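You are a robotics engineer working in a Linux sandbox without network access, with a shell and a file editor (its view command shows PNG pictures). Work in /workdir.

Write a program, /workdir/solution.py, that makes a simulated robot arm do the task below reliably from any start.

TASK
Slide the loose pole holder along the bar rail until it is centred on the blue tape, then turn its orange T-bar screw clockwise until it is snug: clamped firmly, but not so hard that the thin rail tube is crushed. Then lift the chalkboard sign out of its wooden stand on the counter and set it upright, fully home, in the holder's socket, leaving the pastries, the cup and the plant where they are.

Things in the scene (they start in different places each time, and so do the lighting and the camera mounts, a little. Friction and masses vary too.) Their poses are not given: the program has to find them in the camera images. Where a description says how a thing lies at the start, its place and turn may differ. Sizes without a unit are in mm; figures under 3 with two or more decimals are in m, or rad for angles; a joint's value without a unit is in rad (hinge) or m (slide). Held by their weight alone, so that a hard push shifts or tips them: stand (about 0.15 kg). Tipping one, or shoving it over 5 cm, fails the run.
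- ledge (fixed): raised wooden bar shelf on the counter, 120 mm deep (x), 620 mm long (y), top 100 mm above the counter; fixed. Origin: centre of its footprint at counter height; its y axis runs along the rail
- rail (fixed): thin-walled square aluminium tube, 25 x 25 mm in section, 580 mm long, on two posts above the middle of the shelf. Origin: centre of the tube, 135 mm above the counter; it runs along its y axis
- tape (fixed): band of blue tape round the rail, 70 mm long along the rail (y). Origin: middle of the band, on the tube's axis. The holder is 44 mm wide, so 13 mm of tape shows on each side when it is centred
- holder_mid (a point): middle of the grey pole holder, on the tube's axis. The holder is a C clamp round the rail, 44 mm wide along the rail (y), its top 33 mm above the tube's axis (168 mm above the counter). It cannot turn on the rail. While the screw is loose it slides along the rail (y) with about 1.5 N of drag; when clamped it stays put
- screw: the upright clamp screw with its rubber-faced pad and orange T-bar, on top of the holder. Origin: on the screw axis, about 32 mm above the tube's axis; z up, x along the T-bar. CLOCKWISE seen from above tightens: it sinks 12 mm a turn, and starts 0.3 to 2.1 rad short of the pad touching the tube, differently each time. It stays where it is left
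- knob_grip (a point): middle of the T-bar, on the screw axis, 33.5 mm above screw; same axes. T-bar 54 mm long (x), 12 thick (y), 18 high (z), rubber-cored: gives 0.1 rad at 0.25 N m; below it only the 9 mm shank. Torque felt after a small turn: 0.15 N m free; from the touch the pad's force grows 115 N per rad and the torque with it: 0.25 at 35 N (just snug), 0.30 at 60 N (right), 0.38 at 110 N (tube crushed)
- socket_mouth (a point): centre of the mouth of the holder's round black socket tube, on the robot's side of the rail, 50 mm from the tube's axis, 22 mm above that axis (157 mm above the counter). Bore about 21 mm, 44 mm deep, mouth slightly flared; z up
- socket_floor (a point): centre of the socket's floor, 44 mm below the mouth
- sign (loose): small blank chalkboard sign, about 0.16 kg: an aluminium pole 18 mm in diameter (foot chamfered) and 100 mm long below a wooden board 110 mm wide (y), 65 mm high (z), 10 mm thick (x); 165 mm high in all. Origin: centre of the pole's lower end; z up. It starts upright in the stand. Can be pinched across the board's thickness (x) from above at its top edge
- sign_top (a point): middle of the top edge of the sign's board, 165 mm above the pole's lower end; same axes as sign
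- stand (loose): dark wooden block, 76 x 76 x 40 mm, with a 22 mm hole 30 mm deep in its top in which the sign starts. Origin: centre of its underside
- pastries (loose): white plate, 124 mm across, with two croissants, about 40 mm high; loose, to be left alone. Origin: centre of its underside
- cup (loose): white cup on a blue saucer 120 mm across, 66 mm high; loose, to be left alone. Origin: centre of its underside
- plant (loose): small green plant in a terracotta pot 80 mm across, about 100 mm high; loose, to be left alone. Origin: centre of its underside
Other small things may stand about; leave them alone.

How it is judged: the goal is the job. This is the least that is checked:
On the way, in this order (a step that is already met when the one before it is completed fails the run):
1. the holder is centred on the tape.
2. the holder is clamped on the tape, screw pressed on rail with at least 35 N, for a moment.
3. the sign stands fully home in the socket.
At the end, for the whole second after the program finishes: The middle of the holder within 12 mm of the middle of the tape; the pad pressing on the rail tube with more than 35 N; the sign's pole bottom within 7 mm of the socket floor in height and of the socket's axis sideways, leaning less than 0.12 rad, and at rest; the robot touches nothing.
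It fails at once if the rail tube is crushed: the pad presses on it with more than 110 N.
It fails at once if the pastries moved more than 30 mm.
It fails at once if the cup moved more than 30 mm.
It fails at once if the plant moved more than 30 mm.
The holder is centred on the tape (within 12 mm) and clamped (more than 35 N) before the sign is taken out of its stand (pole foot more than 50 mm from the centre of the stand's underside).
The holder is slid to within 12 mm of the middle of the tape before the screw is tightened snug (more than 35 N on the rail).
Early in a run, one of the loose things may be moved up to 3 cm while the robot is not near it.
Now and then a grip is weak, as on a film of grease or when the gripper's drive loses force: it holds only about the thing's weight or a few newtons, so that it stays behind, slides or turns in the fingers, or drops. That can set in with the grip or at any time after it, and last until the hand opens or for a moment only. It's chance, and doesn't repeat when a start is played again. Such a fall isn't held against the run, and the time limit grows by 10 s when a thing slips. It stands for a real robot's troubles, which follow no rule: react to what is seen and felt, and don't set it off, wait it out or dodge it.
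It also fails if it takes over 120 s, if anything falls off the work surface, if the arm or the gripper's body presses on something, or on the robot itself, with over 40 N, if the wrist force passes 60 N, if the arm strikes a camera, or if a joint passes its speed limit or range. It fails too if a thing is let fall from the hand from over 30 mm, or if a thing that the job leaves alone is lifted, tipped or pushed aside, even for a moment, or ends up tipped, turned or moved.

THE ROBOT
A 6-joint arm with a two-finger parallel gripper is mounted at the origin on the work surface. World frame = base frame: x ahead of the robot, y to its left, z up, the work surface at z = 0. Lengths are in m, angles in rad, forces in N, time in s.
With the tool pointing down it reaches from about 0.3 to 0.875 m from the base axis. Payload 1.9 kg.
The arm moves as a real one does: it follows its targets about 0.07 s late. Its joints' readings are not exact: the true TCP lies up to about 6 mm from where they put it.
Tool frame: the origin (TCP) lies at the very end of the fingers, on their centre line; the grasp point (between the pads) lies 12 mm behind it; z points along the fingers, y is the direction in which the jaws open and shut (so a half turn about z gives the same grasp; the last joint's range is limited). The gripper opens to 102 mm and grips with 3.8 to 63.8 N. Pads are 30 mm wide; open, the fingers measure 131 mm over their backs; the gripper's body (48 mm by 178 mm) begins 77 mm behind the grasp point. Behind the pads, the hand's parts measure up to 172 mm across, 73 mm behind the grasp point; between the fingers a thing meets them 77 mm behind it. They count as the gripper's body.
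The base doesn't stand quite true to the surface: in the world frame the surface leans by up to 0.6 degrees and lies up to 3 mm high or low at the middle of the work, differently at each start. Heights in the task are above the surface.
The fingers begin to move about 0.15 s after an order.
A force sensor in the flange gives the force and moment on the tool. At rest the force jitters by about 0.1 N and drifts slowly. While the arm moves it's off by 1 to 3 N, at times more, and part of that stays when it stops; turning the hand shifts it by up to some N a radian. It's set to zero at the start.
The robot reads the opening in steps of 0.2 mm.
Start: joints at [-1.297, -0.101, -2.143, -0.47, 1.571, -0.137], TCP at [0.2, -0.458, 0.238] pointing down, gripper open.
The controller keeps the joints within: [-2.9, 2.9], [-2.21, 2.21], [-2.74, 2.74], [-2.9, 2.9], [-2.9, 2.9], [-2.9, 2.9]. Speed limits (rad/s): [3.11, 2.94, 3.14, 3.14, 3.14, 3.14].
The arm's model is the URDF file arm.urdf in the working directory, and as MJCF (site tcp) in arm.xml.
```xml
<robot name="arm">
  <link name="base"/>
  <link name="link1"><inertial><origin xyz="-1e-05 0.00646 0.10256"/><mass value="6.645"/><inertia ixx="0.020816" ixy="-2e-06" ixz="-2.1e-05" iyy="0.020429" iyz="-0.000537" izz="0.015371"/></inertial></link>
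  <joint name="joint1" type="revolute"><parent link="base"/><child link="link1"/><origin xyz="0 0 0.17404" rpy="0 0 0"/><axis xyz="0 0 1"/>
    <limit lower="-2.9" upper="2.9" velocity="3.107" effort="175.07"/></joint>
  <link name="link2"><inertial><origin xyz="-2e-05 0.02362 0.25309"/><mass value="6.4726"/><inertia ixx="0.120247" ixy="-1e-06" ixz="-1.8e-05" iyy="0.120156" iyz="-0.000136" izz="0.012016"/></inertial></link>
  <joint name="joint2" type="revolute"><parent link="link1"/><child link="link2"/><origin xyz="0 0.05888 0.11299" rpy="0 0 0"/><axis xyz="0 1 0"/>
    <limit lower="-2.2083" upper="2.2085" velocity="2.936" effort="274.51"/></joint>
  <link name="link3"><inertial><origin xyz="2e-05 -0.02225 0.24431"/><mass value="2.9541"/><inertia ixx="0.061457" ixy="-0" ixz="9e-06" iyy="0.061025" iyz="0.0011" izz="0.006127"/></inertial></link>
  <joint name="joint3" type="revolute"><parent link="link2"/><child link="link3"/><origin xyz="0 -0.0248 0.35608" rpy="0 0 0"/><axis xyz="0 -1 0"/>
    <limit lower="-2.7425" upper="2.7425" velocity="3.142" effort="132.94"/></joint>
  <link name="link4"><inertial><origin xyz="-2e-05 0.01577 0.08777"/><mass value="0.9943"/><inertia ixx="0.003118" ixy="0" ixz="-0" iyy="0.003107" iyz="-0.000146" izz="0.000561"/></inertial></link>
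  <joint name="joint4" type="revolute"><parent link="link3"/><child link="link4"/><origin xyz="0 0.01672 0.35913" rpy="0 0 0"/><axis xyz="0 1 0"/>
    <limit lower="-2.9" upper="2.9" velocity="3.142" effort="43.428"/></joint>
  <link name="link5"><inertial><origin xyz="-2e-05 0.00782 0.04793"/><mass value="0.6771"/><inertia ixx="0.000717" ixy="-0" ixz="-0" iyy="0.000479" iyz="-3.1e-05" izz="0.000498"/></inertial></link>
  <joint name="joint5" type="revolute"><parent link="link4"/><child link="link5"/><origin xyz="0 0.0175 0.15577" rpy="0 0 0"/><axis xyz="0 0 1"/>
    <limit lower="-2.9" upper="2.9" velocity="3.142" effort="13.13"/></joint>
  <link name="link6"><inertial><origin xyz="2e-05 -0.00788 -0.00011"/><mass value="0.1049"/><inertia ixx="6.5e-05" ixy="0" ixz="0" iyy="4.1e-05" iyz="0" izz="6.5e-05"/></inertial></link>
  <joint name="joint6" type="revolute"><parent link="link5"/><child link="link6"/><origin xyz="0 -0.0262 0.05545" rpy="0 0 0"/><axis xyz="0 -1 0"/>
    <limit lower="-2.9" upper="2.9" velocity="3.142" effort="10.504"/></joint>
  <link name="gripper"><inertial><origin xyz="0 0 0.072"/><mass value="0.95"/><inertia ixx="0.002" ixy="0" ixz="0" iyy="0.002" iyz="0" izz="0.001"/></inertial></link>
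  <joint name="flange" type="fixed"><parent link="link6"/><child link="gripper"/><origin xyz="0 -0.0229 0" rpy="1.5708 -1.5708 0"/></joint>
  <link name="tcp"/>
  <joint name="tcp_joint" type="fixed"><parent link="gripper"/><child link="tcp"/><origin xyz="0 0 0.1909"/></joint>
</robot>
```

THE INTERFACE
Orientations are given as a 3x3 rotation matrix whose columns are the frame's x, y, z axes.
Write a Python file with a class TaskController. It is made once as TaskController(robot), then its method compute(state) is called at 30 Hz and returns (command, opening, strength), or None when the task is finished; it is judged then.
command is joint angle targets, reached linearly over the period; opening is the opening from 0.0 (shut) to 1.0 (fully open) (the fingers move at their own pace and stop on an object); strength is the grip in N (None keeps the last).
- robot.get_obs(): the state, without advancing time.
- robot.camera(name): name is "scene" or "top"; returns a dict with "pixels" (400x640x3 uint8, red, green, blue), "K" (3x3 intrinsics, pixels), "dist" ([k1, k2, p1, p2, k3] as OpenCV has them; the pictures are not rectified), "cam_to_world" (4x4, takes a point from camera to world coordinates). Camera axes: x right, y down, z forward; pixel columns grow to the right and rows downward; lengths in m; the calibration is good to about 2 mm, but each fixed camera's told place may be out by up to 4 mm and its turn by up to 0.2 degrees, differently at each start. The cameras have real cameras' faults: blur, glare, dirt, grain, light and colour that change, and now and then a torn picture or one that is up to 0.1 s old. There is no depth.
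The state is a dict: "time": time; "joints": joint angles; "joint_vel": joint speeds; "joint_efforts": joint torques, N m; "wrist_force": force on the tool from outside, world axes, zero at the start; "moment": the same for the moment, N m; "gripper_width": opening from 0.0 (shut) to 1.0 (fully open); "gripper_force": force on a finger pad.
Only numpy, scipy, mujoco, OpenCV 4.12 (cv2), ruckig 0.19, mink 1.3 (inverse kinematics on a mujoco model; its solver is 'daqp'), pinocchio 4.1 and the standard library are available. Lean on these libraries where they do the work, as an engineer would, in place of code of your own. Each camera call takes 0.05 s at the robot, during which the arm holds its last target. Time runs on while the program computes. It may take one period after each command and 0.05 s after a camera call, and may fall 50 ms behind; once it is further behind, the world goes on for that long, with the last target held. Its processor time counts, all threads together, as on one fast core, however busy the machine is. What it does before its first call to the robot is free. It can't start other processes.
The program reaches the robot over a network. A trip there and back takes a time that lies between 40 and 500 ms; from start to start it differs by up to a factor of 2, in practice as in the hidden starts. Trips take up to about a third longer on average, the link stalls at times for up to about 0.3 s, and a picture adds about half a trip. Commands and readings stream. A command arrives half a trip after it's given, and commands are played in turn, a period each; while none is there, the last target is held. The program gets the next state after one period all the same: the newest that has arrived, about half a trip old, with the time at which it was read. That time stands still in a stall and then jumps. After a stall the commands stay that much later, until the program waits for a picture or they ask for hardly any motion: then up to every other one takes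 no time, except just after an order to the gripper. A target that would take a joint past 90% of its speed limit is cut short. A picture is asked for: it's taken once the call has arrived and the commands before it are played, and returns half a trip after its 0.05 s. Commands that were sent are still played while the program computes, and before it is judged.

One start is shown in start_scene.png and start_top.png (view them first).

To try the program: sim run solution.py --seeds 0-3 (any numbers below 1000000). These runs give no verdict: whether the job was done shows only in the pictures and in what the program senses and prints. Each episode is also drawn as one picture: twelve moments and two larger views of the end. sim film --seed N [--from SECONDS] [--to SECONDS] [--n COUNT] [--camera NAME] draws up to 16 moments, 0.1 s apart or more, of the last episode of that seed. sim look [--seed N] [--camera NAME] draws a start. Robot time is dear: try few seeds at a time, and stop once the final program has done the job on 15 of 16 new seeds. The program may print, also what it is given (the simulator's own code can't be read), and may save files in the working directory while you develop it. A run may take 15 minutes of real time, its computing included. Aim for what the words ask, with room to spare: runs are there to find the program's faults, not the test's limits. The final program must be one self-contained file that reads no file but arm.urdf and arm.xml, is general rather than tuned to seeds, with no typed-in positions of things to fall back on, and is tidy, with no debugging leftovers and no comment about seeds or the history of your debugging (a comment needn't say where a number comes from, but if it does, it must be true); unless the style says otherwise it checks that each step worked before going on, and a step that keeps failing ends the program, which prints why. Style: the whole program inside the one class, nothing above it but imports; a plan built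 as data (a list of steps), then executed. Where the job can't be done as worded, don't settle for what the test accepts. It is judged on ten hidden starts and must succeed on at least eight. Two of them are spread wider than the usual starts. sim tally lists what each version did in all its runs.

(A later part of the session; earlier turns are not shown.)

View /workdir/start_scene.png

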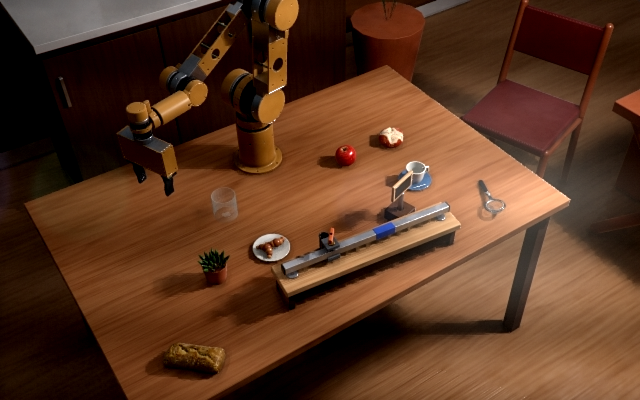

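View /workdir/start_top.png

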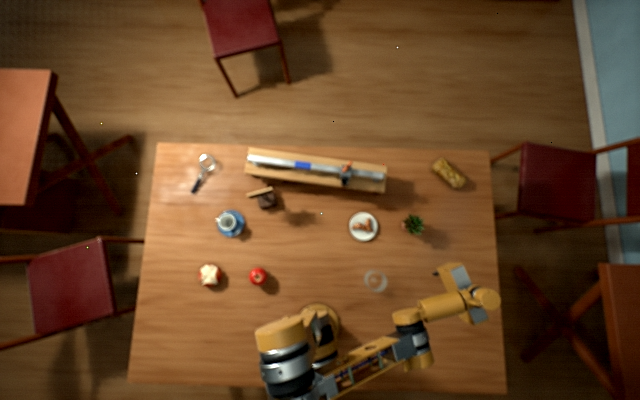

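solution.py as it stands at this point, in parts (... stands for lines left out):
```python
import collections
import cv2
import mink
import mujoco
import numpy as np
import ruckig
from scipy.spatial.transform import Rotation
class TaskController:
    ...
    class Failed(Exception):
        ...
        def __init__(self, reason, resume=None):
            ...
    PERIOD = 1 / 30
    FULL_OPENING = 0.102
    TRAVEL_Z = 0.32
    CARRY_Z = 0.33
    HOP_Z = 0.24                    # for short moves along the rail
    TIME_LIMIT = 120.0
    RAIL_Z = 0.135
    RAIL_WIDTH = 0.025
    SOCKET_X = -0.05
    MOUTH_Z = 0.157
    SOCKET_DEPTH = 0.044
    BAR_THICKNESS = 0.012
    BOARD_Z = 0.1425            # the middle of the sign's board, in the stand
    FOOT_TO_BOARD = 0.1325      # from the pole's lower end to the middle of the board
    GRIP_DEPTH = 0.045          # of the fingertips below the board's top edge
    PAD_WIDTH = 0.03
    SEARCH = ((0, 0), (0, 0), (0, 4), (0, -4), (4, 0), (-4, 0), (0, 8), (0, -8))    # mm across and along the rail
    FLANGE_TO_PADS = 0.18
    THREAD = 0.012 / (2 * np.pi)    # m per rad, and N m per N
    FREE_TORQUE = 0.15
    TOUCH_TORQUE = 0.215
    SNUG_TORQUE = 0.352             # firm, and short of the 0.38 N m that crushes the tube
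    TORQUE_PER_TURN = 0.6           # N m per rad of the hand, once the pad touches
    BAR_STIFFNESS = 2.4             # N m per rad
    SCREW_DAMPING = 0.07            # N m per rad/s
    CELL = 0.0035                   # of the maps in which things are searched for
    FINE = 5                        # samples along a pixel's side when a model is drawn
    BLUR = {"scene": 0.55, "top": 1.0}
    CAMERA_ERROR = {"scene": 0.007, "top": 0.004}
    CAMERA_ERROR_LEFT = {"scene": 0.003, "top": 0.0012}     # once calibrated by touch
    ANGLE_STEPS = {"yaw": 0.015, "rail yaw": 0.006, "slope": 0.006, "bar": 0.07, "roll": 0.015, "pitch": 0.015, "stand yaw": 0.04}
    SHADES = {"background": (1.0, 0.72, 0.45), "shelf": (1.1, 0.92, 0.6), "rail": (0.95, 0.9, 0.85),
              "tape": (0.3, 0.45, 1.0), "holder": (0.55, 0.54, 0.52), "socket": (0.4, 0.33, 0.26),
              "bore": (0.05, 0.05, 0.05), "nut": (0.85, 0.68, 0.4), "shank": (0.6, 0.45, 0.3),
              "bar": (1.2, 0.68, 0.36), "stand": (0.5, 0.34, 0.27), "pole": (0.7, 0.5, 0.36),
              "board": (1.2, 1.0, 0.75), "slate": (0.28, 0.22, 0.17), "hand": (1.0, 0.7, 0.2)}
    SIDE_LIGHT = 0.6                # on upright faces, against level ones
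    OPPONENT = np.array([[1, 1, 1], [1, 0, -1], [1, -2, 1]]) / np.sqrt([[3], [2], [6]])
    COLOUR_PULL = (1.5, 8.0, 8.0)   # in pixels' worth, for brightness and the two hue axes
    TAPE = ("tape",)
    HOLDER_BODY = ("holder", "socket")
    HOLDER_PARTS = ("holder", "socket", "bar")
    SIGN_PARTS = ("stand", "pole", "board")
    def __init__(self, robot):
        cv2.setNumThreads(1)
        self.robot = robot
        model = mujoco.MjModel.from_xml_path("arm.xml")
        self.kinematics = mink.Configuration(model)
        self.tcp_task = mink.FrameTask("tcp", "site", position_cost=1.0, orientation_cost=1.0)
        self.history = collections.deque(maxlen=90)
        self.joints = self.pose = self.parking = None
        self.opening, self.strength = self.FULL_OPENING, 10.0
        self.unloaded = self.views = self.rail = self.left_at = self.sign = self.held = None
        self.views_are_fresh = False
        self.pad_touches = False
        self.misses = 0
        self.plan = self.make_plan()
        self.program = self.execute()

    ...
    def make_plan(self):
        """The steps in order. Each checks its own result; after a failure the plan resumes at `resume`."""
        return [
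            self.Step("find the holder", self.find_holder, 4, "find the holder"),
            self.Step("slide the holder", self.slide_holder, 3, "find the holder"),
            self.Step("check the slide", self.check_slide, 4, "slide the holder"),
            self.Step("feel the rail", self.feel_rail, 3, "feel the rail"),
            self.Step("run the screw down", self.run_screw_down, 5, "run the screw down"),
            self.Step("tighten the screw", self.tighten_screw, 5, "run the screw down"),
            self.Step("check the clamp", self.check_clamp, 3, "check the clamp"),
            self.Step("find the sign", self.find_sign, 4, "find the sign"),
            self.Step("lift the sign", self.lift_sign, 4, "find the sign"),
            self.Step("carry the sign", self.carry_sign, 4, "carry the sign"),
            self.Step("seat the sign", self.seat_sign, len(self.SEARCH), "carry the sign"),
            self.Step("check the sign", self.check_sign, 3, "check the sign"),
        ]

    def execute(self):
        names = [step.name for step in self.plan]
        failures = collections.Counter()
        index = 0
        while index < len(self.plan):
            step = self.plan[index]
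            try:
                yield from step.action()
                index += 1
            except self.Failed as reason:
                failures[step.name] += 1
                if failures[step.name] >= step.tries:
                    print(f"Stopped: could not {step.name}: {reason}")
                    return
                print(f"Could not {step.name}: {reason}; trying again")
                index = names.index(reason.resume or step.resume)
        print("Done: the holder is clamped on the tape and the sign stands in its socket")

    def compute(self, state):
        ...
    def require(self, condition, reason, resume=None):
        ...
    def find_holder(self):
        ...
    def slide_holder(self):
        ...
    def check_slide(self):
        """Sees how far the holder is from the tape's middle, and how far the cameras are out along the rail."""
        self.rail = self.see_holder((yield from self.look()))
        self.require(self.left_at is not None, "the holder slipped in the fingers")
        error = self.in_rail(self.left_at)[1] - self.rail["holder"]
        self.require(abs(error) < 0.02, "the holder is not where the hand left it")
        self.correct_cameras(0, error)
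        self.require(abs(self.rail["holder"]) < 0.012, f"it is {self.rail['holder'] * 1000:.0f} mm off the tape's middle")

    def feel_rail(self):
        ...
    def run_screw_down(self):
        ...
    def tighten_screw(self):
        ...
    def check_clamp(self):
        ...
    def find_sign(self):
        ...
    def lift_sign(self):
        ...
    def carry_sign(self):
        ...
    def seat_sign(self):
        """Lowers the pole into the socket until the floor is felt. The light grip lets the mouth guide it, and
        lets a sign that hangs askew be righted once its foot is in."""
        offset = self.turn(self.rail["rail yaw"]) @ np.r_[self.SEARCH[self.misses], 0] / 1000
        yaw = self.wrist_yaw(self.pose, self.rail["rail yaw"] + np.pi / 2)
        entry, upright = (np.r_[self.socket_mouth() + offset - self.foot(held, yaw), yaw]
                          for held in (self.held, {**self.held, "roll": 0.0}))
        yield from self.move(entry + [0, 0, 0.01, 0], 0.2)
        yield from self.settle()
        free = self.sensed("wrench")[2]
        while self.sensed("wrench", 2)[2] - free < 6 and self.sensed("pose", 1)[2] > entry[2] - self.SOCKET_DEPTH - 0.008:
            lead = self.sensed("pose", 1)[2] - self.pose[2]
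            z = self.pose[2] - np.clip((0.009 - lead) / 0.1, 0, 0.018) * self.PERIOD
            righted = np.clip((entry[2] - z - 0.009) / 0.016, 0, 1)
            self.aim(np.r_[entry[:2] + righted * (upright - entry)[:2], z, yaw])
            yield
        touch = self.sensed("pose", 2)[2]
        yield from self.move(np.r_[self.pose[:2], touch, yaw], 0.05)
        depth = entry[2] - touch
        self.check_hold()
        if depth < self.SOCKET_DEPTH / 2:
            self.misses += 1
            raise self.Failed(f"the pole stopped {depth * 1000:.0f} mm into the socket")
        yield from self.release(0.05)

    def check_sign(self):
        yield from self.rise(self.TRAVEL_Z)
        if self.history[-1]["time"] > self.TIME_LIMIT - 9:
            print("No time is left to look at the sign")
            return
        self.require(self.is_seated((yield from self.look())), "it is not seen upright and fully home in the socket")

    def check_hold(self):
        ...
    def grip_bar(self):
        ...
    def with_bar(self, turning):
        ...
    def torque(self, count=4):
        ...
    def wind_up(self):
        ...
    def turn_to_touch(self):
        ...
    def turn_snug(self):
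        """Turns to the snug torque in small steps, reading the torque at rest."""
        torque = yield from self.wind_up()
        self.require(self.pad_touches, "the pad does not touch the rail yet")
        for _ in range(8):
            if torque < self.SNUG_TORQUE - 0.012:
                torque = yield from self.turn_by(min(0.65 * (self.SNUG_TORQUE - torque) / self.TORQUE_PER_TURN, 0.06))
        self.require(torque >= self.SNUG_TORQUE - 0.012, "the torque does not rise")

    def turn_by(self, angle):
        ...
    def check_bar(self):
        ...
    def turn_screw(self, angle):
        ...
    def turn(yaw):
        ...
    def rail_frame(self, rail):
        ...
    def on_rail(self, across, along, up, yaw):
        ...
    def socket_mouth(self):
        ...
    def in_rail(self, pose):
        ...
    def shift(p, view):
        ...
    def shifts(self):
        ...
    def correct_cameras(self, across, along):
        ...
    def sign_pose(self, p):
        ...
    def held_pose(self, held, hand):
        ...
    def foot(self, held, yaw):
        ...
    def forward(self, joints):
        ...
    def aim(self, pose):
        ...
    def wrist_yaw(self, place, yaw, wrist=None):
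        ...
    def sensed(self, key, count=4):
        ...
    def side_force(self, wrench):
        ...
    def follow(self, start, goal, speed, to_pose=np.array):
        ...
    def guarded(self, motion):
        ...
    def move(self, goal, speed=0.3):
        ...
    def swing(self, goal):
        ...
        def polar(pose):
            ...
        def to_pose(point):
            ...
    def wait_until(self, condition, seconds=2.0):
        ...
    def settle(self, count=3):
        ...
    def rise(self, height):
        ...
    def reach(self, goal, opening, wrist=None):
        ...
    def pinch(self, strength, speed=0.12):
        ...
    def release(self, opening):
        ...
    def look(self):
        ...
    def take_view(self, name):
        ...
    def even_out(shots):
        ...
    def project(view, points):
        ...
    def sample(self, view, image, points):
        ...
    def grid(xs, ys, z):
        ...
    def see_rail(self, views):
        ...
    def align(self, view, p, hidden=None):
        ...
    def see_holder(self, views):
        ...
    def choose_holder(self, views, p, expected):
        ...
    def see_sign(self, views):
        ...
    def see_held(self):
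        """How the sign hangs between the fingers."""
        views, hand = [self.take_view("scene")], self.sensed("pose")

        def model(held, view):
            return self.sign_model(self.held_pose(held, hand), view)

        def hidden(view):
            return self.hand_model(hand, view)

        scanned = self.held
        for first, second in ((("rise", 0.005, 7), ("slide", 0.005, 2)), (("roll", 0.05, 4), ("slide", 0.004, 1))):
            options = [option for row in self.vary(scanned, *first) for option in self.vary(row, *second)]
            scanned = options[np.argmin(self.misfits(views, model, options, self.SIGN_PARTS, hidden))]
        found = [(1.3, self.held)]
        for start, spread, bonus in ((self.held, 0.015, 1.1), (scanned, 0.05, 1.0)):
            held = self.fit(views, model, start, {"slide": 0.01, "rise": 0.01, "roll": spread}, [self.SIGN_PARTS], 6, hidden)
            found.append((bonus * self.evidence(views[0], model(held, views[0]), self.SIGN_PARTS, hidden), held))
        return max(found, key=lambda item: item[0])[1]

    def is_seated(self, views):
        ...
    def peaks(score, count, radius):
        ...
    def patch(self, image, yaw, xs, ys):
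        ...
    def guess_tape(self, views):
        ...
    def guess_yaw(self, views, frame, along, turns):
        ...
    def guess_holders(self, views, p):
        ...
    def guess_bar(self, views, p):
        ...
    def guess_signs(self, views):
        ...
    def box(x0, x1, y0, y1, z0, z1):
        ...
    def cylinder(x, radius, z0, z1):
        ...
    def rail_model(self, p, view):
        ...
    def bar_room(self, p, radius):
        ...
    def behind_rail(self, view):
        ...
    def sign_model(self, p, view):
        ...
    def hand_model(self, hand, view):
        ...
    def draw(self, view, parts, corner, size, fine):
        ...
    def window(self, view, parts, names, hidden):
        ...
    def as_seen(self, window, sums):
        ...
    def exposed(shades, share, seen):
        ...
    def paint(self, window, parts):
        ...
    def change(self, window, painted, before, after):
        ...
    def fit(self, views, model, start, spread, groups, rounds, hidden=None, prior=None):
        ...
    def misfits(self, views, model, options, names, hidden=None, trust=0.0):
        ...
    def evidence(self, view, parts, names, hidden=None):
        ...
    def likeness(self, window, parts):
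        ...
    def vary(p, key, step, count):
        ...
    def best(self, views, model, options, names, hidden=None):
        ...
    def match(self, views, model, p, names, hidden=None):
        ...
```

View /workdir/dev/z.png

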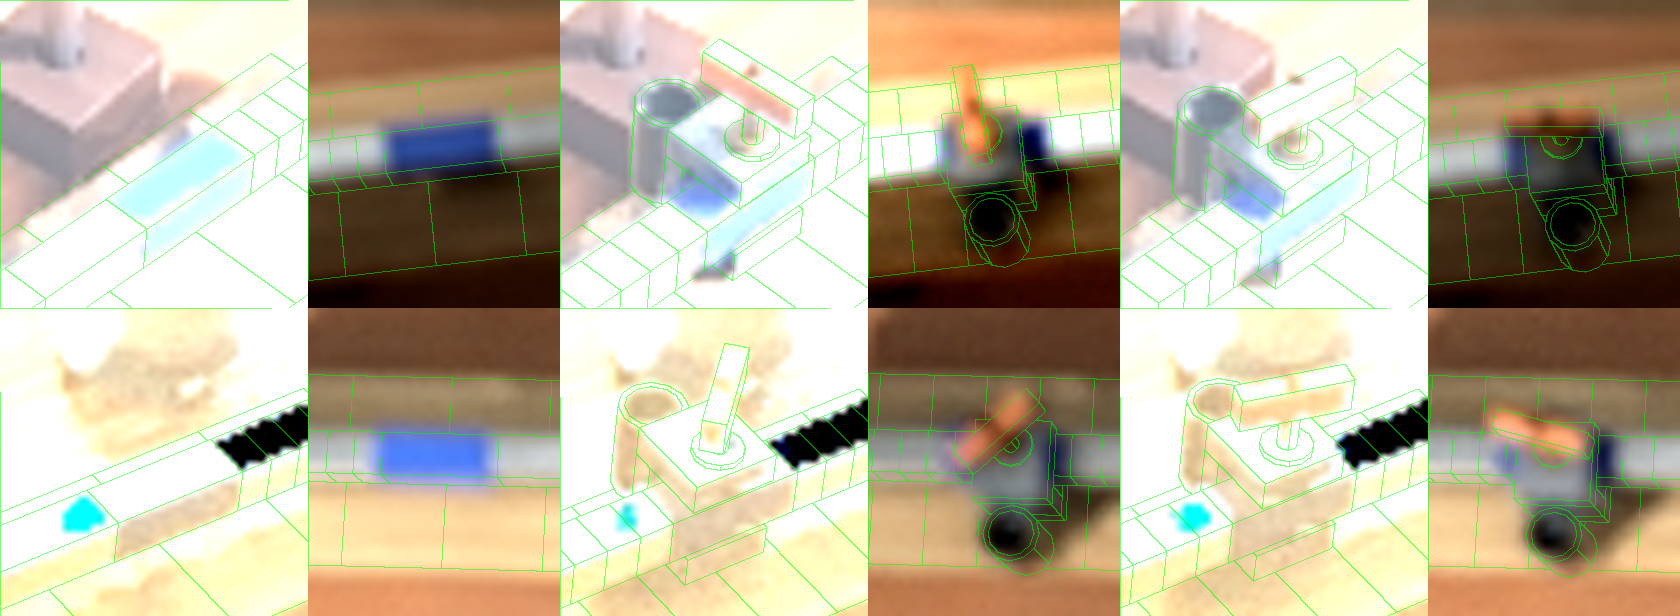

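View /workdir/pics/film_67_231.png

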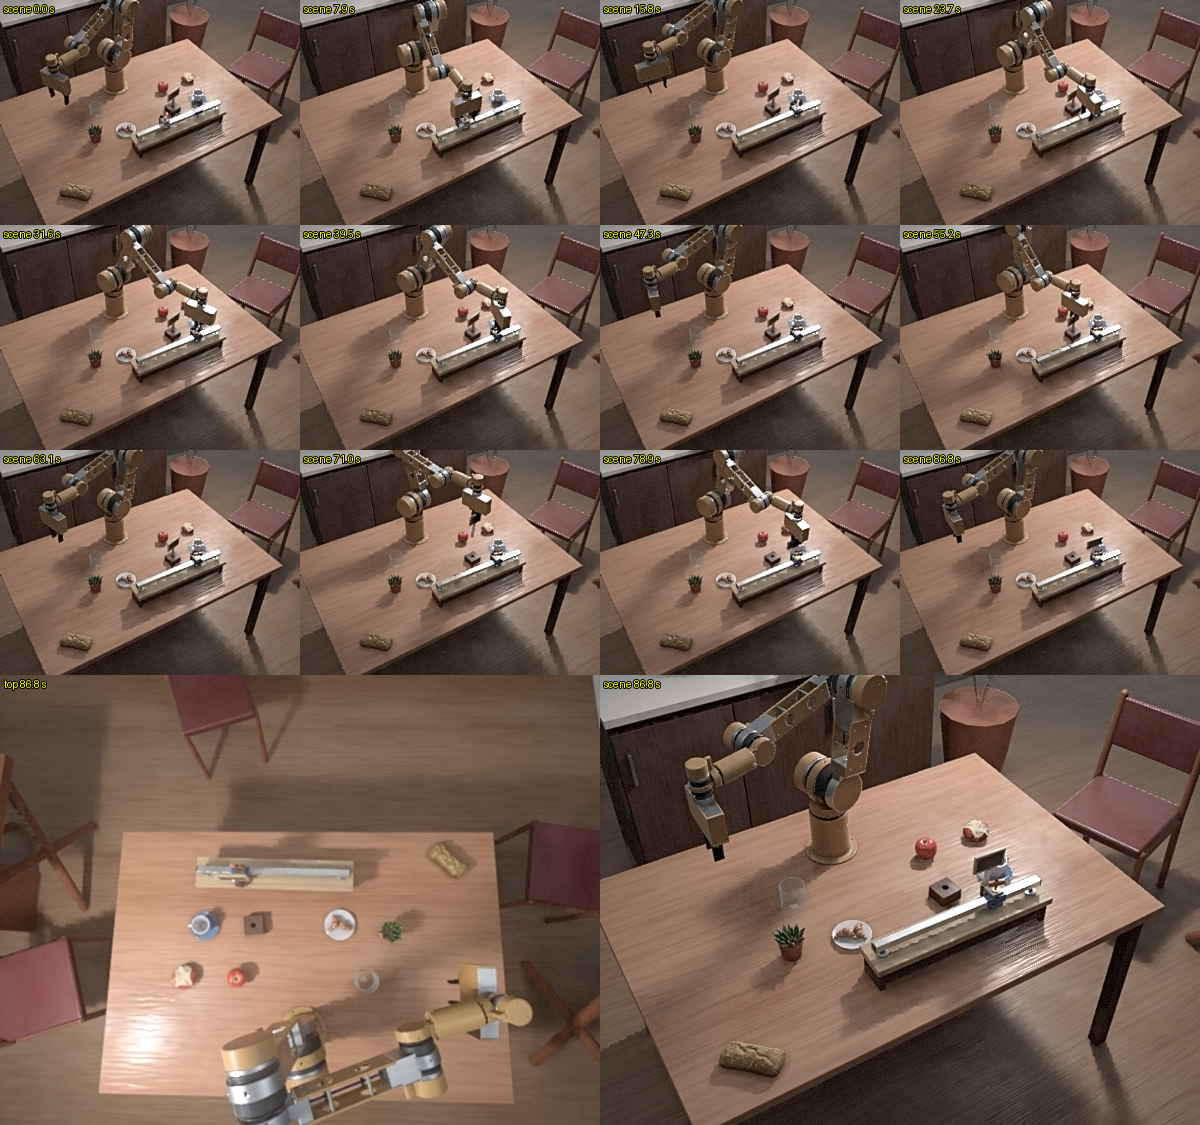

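```bash
cd /workdir && python3 - <<'E'
s=open('solution.py').read()
def rep(a,b):
    global s
    assert s.count(a)==1,(s.count(a),a)
    s=s.replace(a,b)
rep('''        if self.history[-1]["time"] > self.TIME_LIMIT - 9:
            print("No time is left to look at the sign")
            return
''','''        self.require(self.history[-1]["time"] < self.TIME_LIMIT - 9, "no time is left to look at it")
''')
rep('''        print("Done: the holder is clamped on the tape and the sign stands in its socket")
''','''        print(f"Done: the holder is {abs(self.rail['holder']) * 1000:.0f} mm from the tape's middle, "
              f"clamped with {self.clamp_torque:.3f} N m, and the sign stands in its socket")
''')
rep('''"the torque does not rise")
''','''"the torque does not rise")
        self.clamp_torque = torque
''')
rep('''self.left_at = self.sign = self.held = None''','''self.left_at = self.clamp_torque = self.sign = self.held = None''')
open('solution.py','w').write(s)
E
awk 'length>120{print FILENAME": "FNR": "$0}' solution.py; python3 - <<'E'
import re
s=open('/workdir/solution.py').read()
for n in set(re.findall(r'(?m)^    ([A-Z_]+) =',s))|set(re.findall(r'def (\w+)',s)):
    if len(re.findall(r'\b'+n+r'\b',s))<2: print('unused',n)
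E
python3 -m pyflakes solution.py 2>&1 | head
```

```text
solution.py: 61:     ANGLE_STEPS = {"yaw": 0.015, "rail yaw": 0.006, "slope": 0.006, "bar": 0.07, "roll": 0.015, "pitch": 0.015, "stand yaw": 0.04}
solution.py: 177:         self.require(abs(self.rail["holder"]) < 0.012, f"it is {self.rail['holder'] * 1000:.0f} mm off the tape's middle")
solution.py: 255:         while self.sensed("wrench", 2)[2] - free < 6 and self.sensed("pose", 1)[2] > entry[2] - self.SOCKET_DEPTH - 0.008:
solution.py: 282:         place = self.on_rail(0, self.rail["holder"], 0.052 - self.rail["sunk"], self.rail["rail yaw"] + self.rail["bar"])
solution.py: 369:         self.require(np.linalg.norm((self.sensed("wrench") - self.unloaded)[:3]) < 35, "the screw pushes the hand aside")
solution.py: 452:         """Of the yaws that give the same grasp, the nearest one, or the one that puts the last joint nearest `wrist`."""
solution.py: 658:             guess, likeness = self.best(views, self.rail_model, self.vary(guess, "holder", 0.0035, 3), self.HOLDER_PARTS)
solution.py: 697:             held = self.fit(views, model, start, {"slide": 0.01, "rise": 0.01, "roll": spread}, [self.SIGN_PARTS], 6, hidden)
solution.py: 877:             parts.insert(0, ("stand", self.box(-0.038, 0.038, -0.038, 0.038, 0, 0.04) @ self.turn(p["stand yaw"]).T + base))
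solution.py: 943:         counts = np.bincount(window["pixel"] * len(used) + column[labels.ravel()], minlength=window["mask"].size * len(used))
solution.py: 947:         usual = self.exposed(np.array(shades)[np.r_[used[1:], np.zeros(nodes, int)]], A, window["seen"]) @ self.OPPONENT.T
solution.py: 957:         return {"A": A, "solvers": solvers, "palette": palette, "behind": window["smooth"] @ colours[faces:], "error": error,
solution.py: 962:         a, b = (self.draw(window["view"], parts, window["corner"], window["size"], self.FINE)[0].ravel() for parts in (before, after))
solution.py: 966:         image = self.as_seen(window, np.stack([np.bincount(window["pixel"][where], step, window["mask"].size) for step in steps.T], axis=1))
unused compute
```

```bash
cd /workdir && python3 - <<'E'
s=open('solution.py').read()
def rep(a,b):
    global s
    assert s.count(a)==1,(s.count(a),a)
    s=s.replace(a,b)
rep('''"bar": 0.07, "roll": 0.015, "pitch": 0.015, "stand yaw": 0.04}''','''"bar": 0.07,
                   "roll": 0.015, "pitch": 0.015, "stand yaw": 0.04}''')
rep('self.check_slide, 4, "slide the holder")','self.check_slide, 5, "check the slide")')
rep('''        self.require(self.left_at is not None, "the holder slipped in the fingers")
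        error = self.in_rail(self.left_at)[1] - self.rail["holder"]
        self.require(abs(error) < 0.02, "the holder is not where the hand left it")
        self.correct_cameras(0, error)
        self.require(abs(self.rail["holder"]) < 0.012, f"it is {self.rail['holder'] * 1000:.0f} mm off the tape's middle")
''','''        self.require(self.left_at is not None, "the holder slipped in the fingers", "slide the holder")
        off = self.rail["holder"]
        error = self.in_rail(self.left_at)[1] - off
        self.require(abs(error) < 0.02, "the holder is not where the hand left it", "slide the holder")
        self.correct_cameras(0, error)
        self.require(abs(off) < 0.012, f"the holder is {off * 1000:.0f} mm off the tape's middle", "slide the holder")
''')
rep('''        free = self.sensed("wrench")[2]
        while self.sensed("wrench", 2)[2] - free < 6 and self.sensed("pose", 1)[2] > entry[2] - self.SOCKET_DEPTH - 0.008:
''','''        free, lowest = self.sensed("wrench")[2], entry[2] - self.SOCKET_DEPTH - 0.008
        while self.sensed("wrench", 2)[2] - free < 6 and self.sensed("pose", 1)[2] > lowest:
''')
rep('''        place = self.on_rail(0, self.rail["holder"], 0.052 - self.rail["sunk"], self.rail["rail yaw"] + self.rail["bar"])
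''','''        yaw = self.rail["rail yaw"] + self.rail["bar"]
        place = self.on_rail(0, self.rail["holder"], 0.052 - self.rail["sunk"], yaw)
''')
rep('''        self.require(np.linalg.norm((self.sensed("wrench") - self.unloaded)[:3]) < 35, "the screw pushes the hand aside")
''','''        force = (self.sensed("wrench") - self.unloaded)[:3]
        self.require(np.linalg.norm(force) < 35, "the screw pushes the hand aside")
''')
rep('"""Of the yaws that give the same grasp, the nearest one, or the one that puts the last joint nearest `wrist`."""','"""Of the yaws that give the same grasp, the nearest, or the one with the last joint nearest `wrist`."""')
rep('''            guess, likeness = self.best(views, self.rail_model, self.vary(guess, "holder", 0.0035, 3), self.HOLDER_PARTS)
''','''            options = self.vary(guess, "holder", 0.0035, 3)
            guess, likeness = self.best(views, self.rail_model, options, self.HOLDER_PARTS)
''')
rep('''        for start, spread, bonus in ((self.held, 0.015, 1.1), (scanned, 0.05, 1.0)):
            held = self.fit(views, model, start, {"slide": 0.01, "rise": 0.01, "roll": spread}, [self.SIGN_PARTS], 6, hidden)
''','''        for start, roll, bonus in ((self.held, 0.015, 1.1), (scanned, 0.05, 1.0)):
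            spread = {"slide": 0.01, "rise": 0.01, "roll": roll}
            held = self.fit(views, model, start, spread, [self.SIGN_PARTS], 6, hidden)
''')
rep('''            parts.insert(0, ("stand", self.box(-0.038, 0.038, -0.038, 0.038, 0, 0.04) @ self.turn(p["stand yaw"]).T + base))
''','''            block = self.box(-0.038, 0.038, -0.038, 0.038, 0, 0.04)
            parts.insert(0, ("stand", block @ self.turn(p["stand yaw"]).T + base))
''')
rep('''        counts = np.bincount(window["pixel"] * len(used) + column[labels.ravel()], minlength=window["mask"].size * len(used))
        share = self.as_seen(window, counts)
''','''        bins = window["pixel"] * len(used) + column[labels.ravel()]
        share = self.as_seen(window, np.bincount(bins, minlength=window["mask"].size * len(used)))
''')
rep('''        usual = self.exposed(np.array(shades)[np.r_[used[1:], np.zeros(nodes, int)]], A, window["seen"]) @ self.OPPONENT.T
''','''        shades = np.array(shades)[np.r_[used[1:], np.zeros(nodes, int)]]
        usual = self.exposed(shades, A, window["seen"]) @ self.OPPONENT.T
''')
rep('''"behind": window["smooth"] @ colours[faces:], "error": error,
                "cost"''','''"behind": window["smooth"] @ colours[faces:],
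                "error": error, "cost"''')
rep('''self.FINE)[0].ravel() for parts in (before, after))''','''self.FINE)[0].ravel()
                for parts in (before, after))''')
rep('''        image = self.as_seen(window, np.stack([np.bincount(window["pixel"][where], step, window["mask"].size) for step in steps.T], axis=1))
''','''        sums = [np.bincount(window["pixel"][where], step, window["mask"].size) for step in steps.T]
        image = self.as_seen(window, np.stack(sums, axis=1))
''')
open('solution.py','w').write(s)
E
awk 'length>120{print FNR}' solution.py; export OMP_NUM_THREADS=1 OPENBLAS_NUM_THREADS=1; python3 dev/off.py dev/starts/s10[01].pkl | cut -c1-200; unset OMP_NUM_THREADS OPENBLAS_NUM_THREADS; sim run solution.py --seeds 300-303 2>&1 | tee -a dev/final.txt
```

```text
s100 2.6s 1.0s x=558.9 y=221.4 rail yaw=-113.6 slope=-4.8 holder=-137.1 bar=-191.6 dx scene=3.2 dy scene=6.5 [0.71 0.51][0.53 0.53] | x=443 y=190 z=142 yaw=-325 roll=7 pitch=22 [0.75 0.67]
s101 2.8s 1.1s x=660.5 y=135.4 rail yaw=20.5 slope=-0.6 holder=-181.4 bar=-628.6 dx scene=0.5 dy scene=0.4 [0.3  0.92][0.55 0.58] | x=530 y=154 z=142 yaw=299 roll=-14 pitch=-11 [0.74 0.85]
seed 300: ran (68.8 s, 2.42 s of it while the program computed)
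  peaks (forces smoothed over 0.04 s; joint_speed as a share of its limit): {'wrist_N': 24.92, 'joint_speed': 0.63}
  printed:
    Done: the holder is 2 mm from the tape's middle, clamped with 0.357 N m, and the sign stands in its socket
seed 301: ran (69.6 s, 3.32 s of it while the program computed)
  peaks (forces smoothed over 0.04 s; joint_speed as a share of its limit): {'wrist_N': 27.32, 'joint_speed': 0.64}
  printed:
    Done: the holder is 1 mm from the tape's middle, clamped with 0.343 N m, and the sign stands in its socket
seed 302: ran (60.97 s, 3.18 s of it while the program computed)
  peaks (forces smoothed over 0.04 s; joint_speed as a share of its limit): {'wrist_N': 21.43, 'joint_speed': 0.62}
  printed:
    Done: the holder is 2 mm from the tape's middle, clamped with 0.356 N m, and the sign stands in its socket
seed 303: ran (81.66 s, 3.27 s of it while the program computed)
  peaks (forces smoothed over 0.04 s; joint_speed as a share of its limit): {'wrist_N': 26.22, 'joint_speed': 0.71}
  printed:
    Could not tighten the screw: the pad does not touch the rail yet; trying again
    Done: the holder is 0 mm from the tape's middle, clamped with 0.354 N m, and the sign stands in its socket
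seed 300 drawn, picture: /workdir/pics/film_71_300.png
seed 301 drawn, picture: /workdir/pics/film_71_301.png
seed 302 drawn, picture: /workdir/pics/film_71_302.png
seed 303 drawn, picture: /workdir/pics/film_71_303.png
4 run
```

```bash
cd /workdir && cat > dev/ends.py <<'E'
import sys,glob,cv2,numpy as np
ims=[]
for s in sys.argv[1:]:
    import os
    f=max(glob.glob(f'pics/film_*_{s}.png'),key=os.path.getmtime); im=cv2.imread(f)
    top=im[675+110:675+330,120:480]; sc=im[675+110:675+330,600+170:600+530]
    o=cv2.resize(np.hstack([top,sc]),None,fx=1.35,fy=1.35,interpolation=cv2.INTER_CUBIC); cv2.putText(o,s,(5,20),0,.7,(0,255,255),2); ims.append(o)
if len(ims)%2: ims.append(ims[0]*0)
cv2.imwrite('dev/z.png',np.vstack([np.hstack(ims[i:i+2]) for i in range(0,len(ims),2)]))
E
python3 dev/ends.py 300 301 302 303; sim tally | tail -3
```

View /workdir/dev/z.png

```text
version 8, dev/logged.py: 8 runs, on seeds 100-107; peak wrist force 26 N, highest fall 0 mm, largest shift of a thing to be left alone 4 mm
version 9, dev/logged.py: 2 runs, on seeds 230-231; peak wrist force 25 N, highest fall 0 mm, largest shift of a thing to be left alone 2 mm
version 10, solution.py as it stands: 4 runs, on seeds 300-303; peak wrist force 27 N, highest fall 0 mm, largest shift of a thing to be left alone 2 mm
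```

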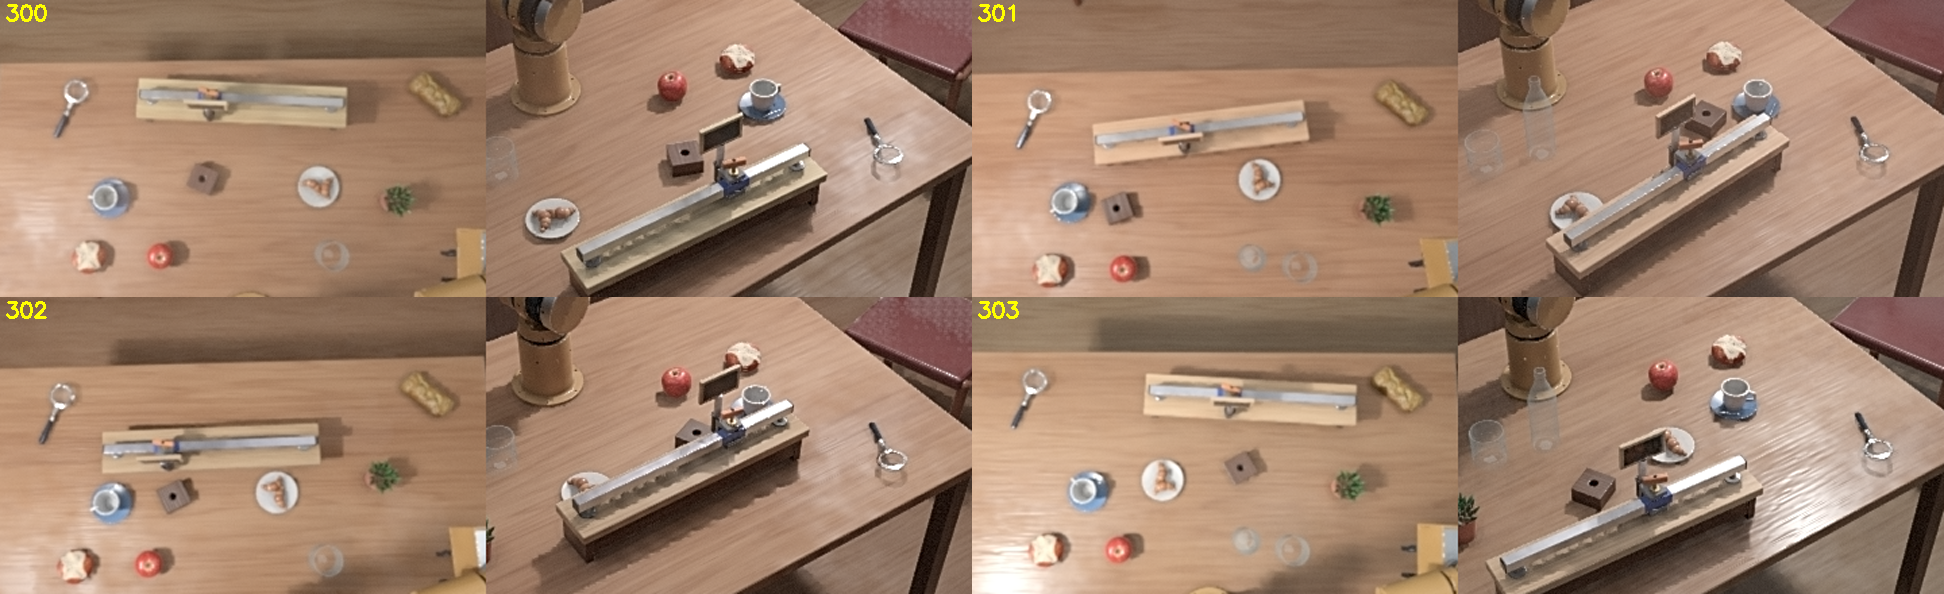

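```bash
cd /workdir && sim run solution.py --seeds 304-307 2>&1 | tee -a dev/final.txt | grep -v -e drawn -e printed; python3 dev/ends.py 304 305 306 307; sim tally | tail -1
```

View /workdir/dev/z.png

```text
seed 304: ran (74.35 s, 3.48 s of it while the program computed)
  peaks (forces smoothed over 0.04 s; joint_speed as a share of its limit): {'wrist_N': 25.8, 'joint_speed': 0.65}
    Done: the holder is 1 mm from the tape's middle, clamped with 0.349 N m, and the sign stands in its socket
seed 305: ran (66.23 s, 3.46 s of it while the program computed)
  peaks (forces smoothed over 0.04 s; joint_speed as a share of its limit): {'wrist_N': 25.7, 'joint_speed': 0.65}
    Done: the holder is 1 mm from the tape's middle, clamped with 0.347 N m, and the sign stands in its socket
seed 306: ran (63.84 s, 3.27 s of it while the program computed)
  peaks (forces smoothed over 0.04 s; joint_speed as a share of its limit): {'wrist_N': 23.24, 'joint_speed': 0.63}
    Done: the holder is 1 mm from the tape's middle, clamped with 0.344 N m, and the sign stands in its socket
seed 307: ran (62.21 s, 3.47 s of it while the program computed)
  peaks (forces smoothed over 0.04 s; joint_speed as a share of its limit): {'wrist_N': 19.82, 'joint_speed': 0.73}
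    Done: the holder is 0 mm from the tape's middle, clamped with 0.347 N m, and the sign stands in its socket
4 run
version 10, solution.py as it stands: 8 runs, on seeds 300-307; peak wrist force 27 N, highest fall 0 mm, largest shift of a thing to be left alone 2 mm
```

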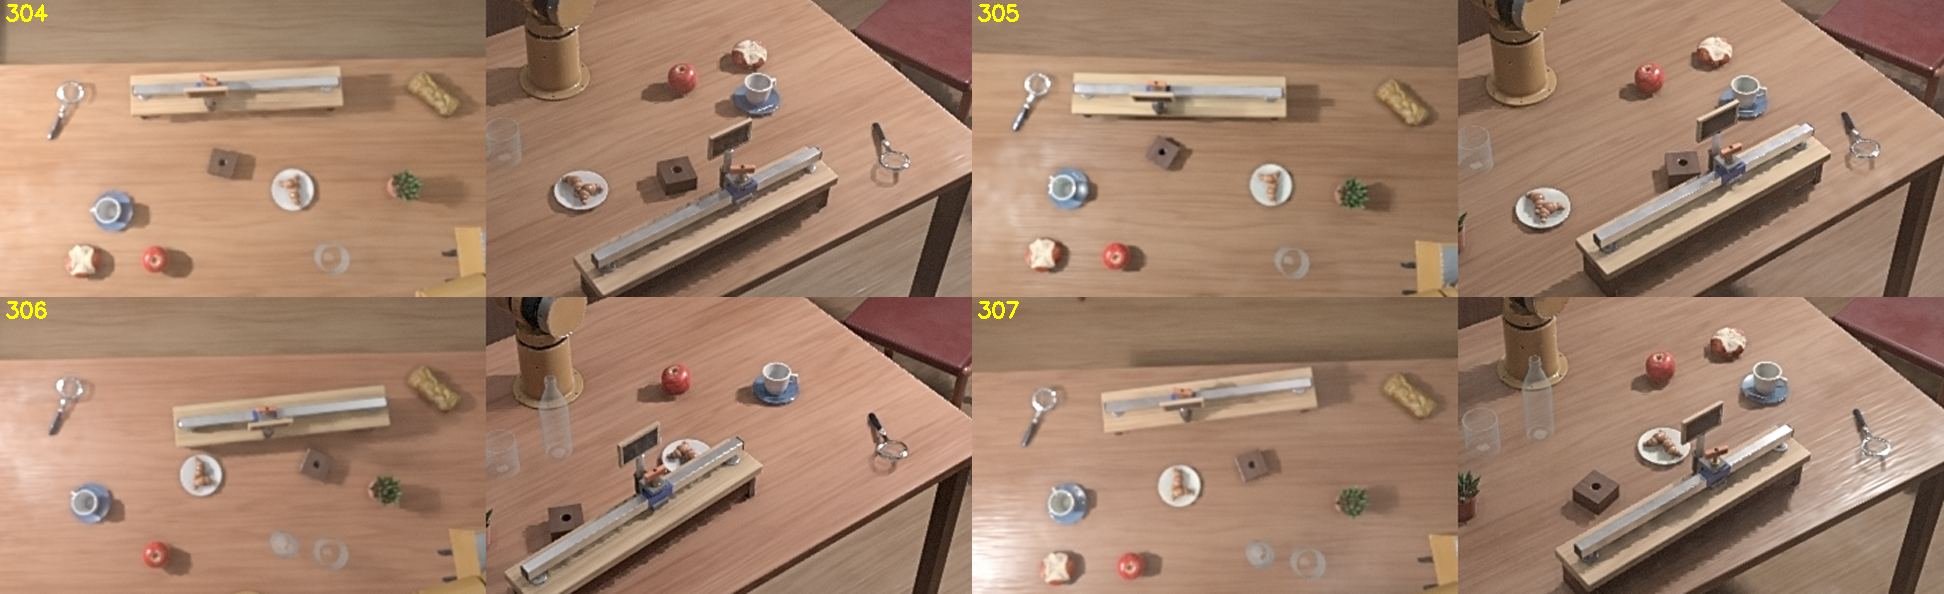

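```bash
cd /workdir && sim run solution.py --seeds 308-311 2>&1 | tee -a dev/final.txt | grep -v -e drawn -e printed; python3 dev/ends.py 308 309 310 311; sim tally | tail -1
```

View /workdir/dev/z.png

```text
seed 308: ran (61.02 s, 3.38 s of it while the program computed)
  peaks (forces smoothed over 0.04 s; joint_speed as a share of its limit): {'wrist_N': 23.09, 'joint_speed': 0.63}
    Done: the holder is 0 mm from the tape's middle, clamped with 0.351 N m, and the sign stands in its socket
seed 309: ran (67.88 s, 3.45 s of it while the program computed)
  peaks (forces smoothed over 0.04 s; joint_speed as a share of its limit): {'wrist_N': 22.54, 'joint_speed': 0.53}
    Done: the holder is 1 mm from the tape's middle, clamped with 0.350 N m, and the sign stands in its socket
seed 310: ran (62.79 s, 2.85 s of it while the program computed)
  peaks (forces smoothed over 0.04 s; joint_speed as a share of its limit): {'wrist_N': 21.07, 'joint_speed': 0.63}
    Done: the holder is 1 mm from the tape's middle, clamped with 0.355 N m, and the sign stands in its socket
seed 311: ran (65.74 s, 3.32 s of it while the program computed)
  peaks (forces smoothed over 0.04 s; joint_speed as a share of its limit): {'wrist_N': 24.56, 'joint_speed': 0.68}
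    Done: the holder is 0 mm from the tape's middle, clamped with 0.353 N m, and the sign stands in its socket
4 run
version 10, solution.py as it stands: 12 runs, on seeds 300-311; peak wrist force 27 N, highest fall 0 mm, largest shift of a thing to be left alone 2 mm
```

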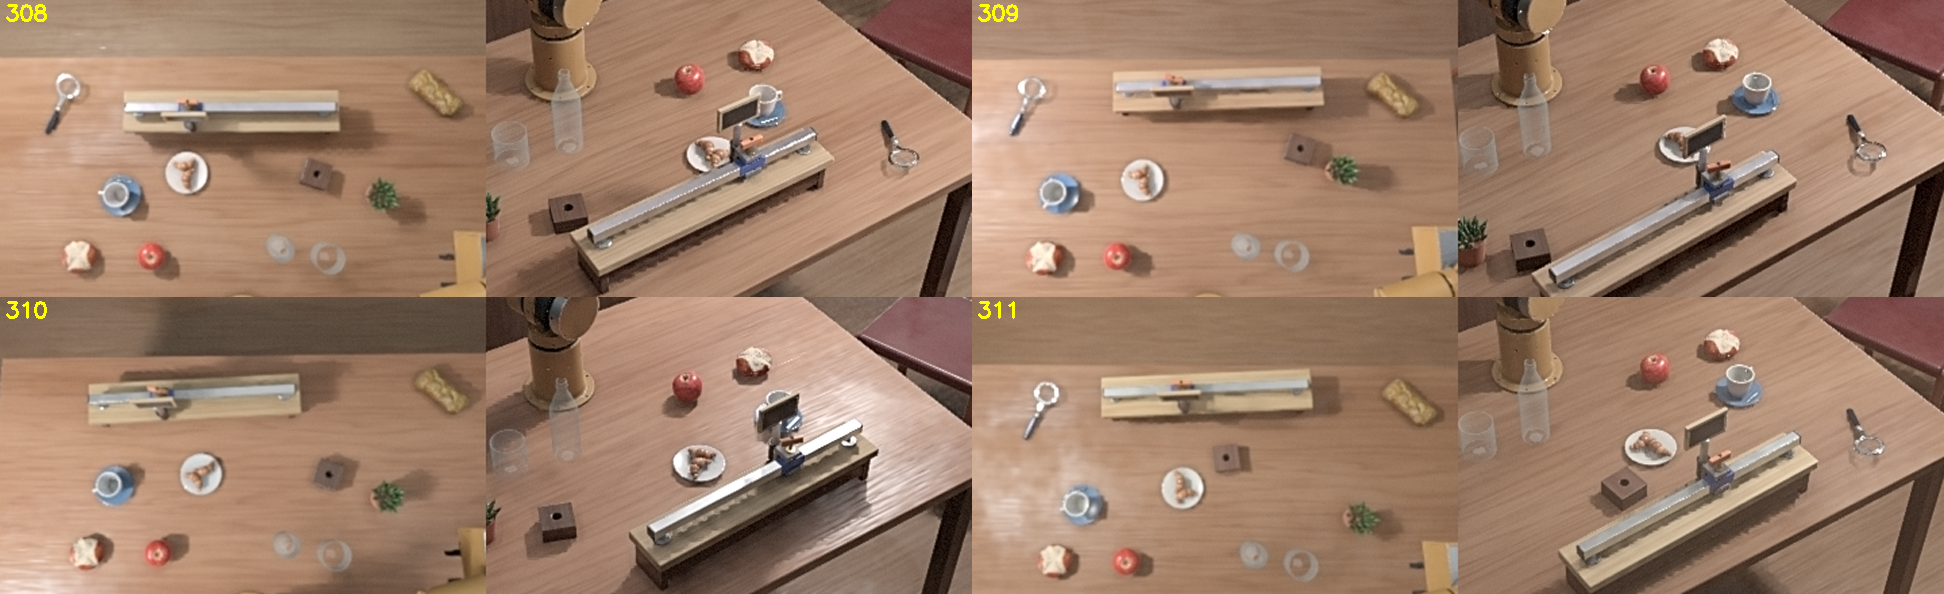

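```bash
cd /workdir && sim run solution.py --seeds 312-315 2>&1 | tee -a dev/final.txt | grep -v -e drawn -e printed; python3 dev/ends.py 312 313 314 315; sim tally | tail -1
```

View /workdir/dev/z.png

```text
seed 312: ran (73.23 s, 3.2 s of it while the program computed)
  peaks (forces smoothed over 0.04 s; joint_speed as a share of its limit): {'wrist_N': 31.39, 'joint_speed': 0.64}
    Done: the holder is 1 mm from the tape's middle, clamped with 0.348 N m, and the sign stands in its socket
seed 313: ran (62.88 s, 3.12 s of it while the program computed)
  peaks (forces smoothed over 0.04 s; joint_speed as a share of its limit): {'wrist_N': 19.91, 'joint_speed': 0.64}
    Done: the holder is 1 mm from the tape's middle, clamped with 0.341 N m, and the sign stands in its socket
seed 314: ran (67.05 s, 3.27 s of it while the program computed)
  peaks (forces smoothed over 0.04 s; joint_speed as a share of its limit): {'wrist_N': 22.72, 'joint_speed': 0.52}
    Done: the holder is 0 mm from the tape's middle, clamped with 0.343 N m, and the sign stands in its socket
seed 315: ran (64.88 s, 3.3 s of it while the program computed)
  peaks (forces smoothed over 0.04 s; joint_speed as a share of its limit): {'wrist_N': 24.39, 'joint_speed': 0.68}
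    Done: the holder is 0 mm from the tape's middle, clamped with 0.350 N m, and the sign stands in its socket
4 run
version 10, solution.py as it stands: 16 runs, on seeds 300-315; peak wrist force 31 N, highest fall 0 mm, largest shift of a thing to be left alone 2 mm
```

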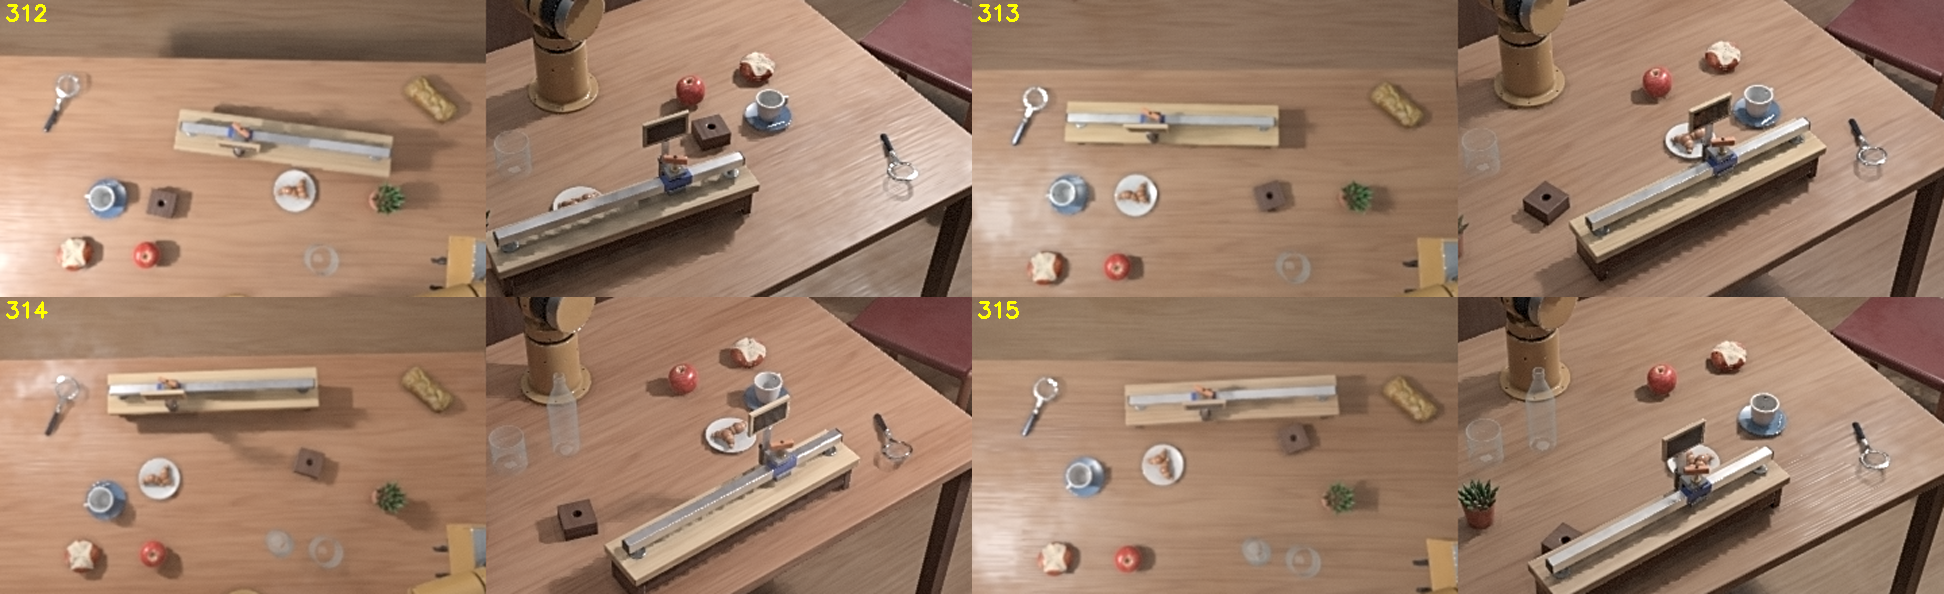

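```bash
cd /workdir && wc -l solution.py && grep -n -E "^[^ ]" solution.py && grep -n -i -E "seed|debug|todo|open\(|pickle|imwrite|print\(|from_xml" solution.py; grep -n "#" solution.py | grep -v -e "-----"; sim tally | tail -7
```

```text
1054 solution.py
1:import collections
3:import cv2
4:import mink
5:import mujoco
6:import numpy as np
7:import ruckig
8:from scipy.spatial.transform import Rotation
11:class TaskController:
79:        model = mujoco.MjModel.from_xml_path("arm.xml")
123:                    print(f"Stopped: could not {step.name}: {reason}")
125:                print(f"Could not {step.name}: {reason}; trying again")
127:        print(f"Done: the holder is {abs(self.rail['holder']) * 1000:.0f} mm from the tape's middle, "
32:    HOP_Z = 0.24                    # for short moves along the rail
41:    BOARD_Z = 0.1425            # the middle of the sign's board, in the stand
42:    FOOT_TO_BOARD = 0.1325      # from the pole's lower end to the middle of the board
43:    GRIP_DEPTH = 0.045          # of the fingertips below the board's top edge
45:    SEARCH = ((0, 0), (0, 0), (0, 4), (0, -4), (4, 0), (-4, 0), (0, 8), (0, -8))    # mm across and along the rail
48:    THREAD = 0.012 / (2 * np.pi)    # m per rad, and N m per N
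51:    SNUG_TORQUE = 0.352             # firm, and short of the 0.38 N m that crushes the tube
52:    TORQUE_PER_TURN = 0.6           # N m per rad of the hand, once the pad touches
53:    BAR_STIFFNESS = 2.4             # N m per rad
54:    SCREW_DAMPING = 0.07            # N m per rad/s
56:    CELL = 0.0035                   # of the maps in which things are searched for
57:    FINE = 5                        # samples along a pixel's side when a model is drawn
60:    CAMERA_ERROR_LEFT = {"scene": 0.003, "top": 0.0012}     # once calibrated by touch
68:    SIDE_LIGHT = 0.6                # on upright faces, against level ones
70:    COLOUR_PULL = (1.5, 8.0, 8.0)   # in pixels' worth, for brightness and the two hue axes
version 4, dev/exp2.py: 2 runs, on seeds 3-4; peak wrist force 14 N, highest fall 0 mm, largest shift of a thing to be left alone 0 mm
version 5, dev/logged.py: 4 runs, on seeds 0-3; peak wrist force 41 N, highest fall 0 mm, largest shift of a thing to be left alone 8 mm
version 6, dev/logged.py: 4 runs, on seeds 9-12; peak wrist force 25 N, highest fall 0 mm, largest shift of a thing to be left alone 5 mm
version 7, dev/logged.py: 5 runs, on seeds 4-8; peak wrist force 26 N, highest fall 0 mm, largest shift of a thing to be left alone 2 mm
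version 8, dev/logged.py: 8 runs, on seeds 100-107; peak wrist force 26 N, highest fall 0 mm, largest shift of a thing to be left alone 4 mm
version 9, dev/logged.py: 2 runs, on seeds 230-231; peak wrist force 25 N, highest fall 0 mm, largest shift of a thing to be left alone 2 mm
version 10, solution.py as it stands: 16 runs, on seeds 300-315; peak wrist force 31 N, highest fall 0 mm, largest shift of a thing to be left alone 2 mm
```

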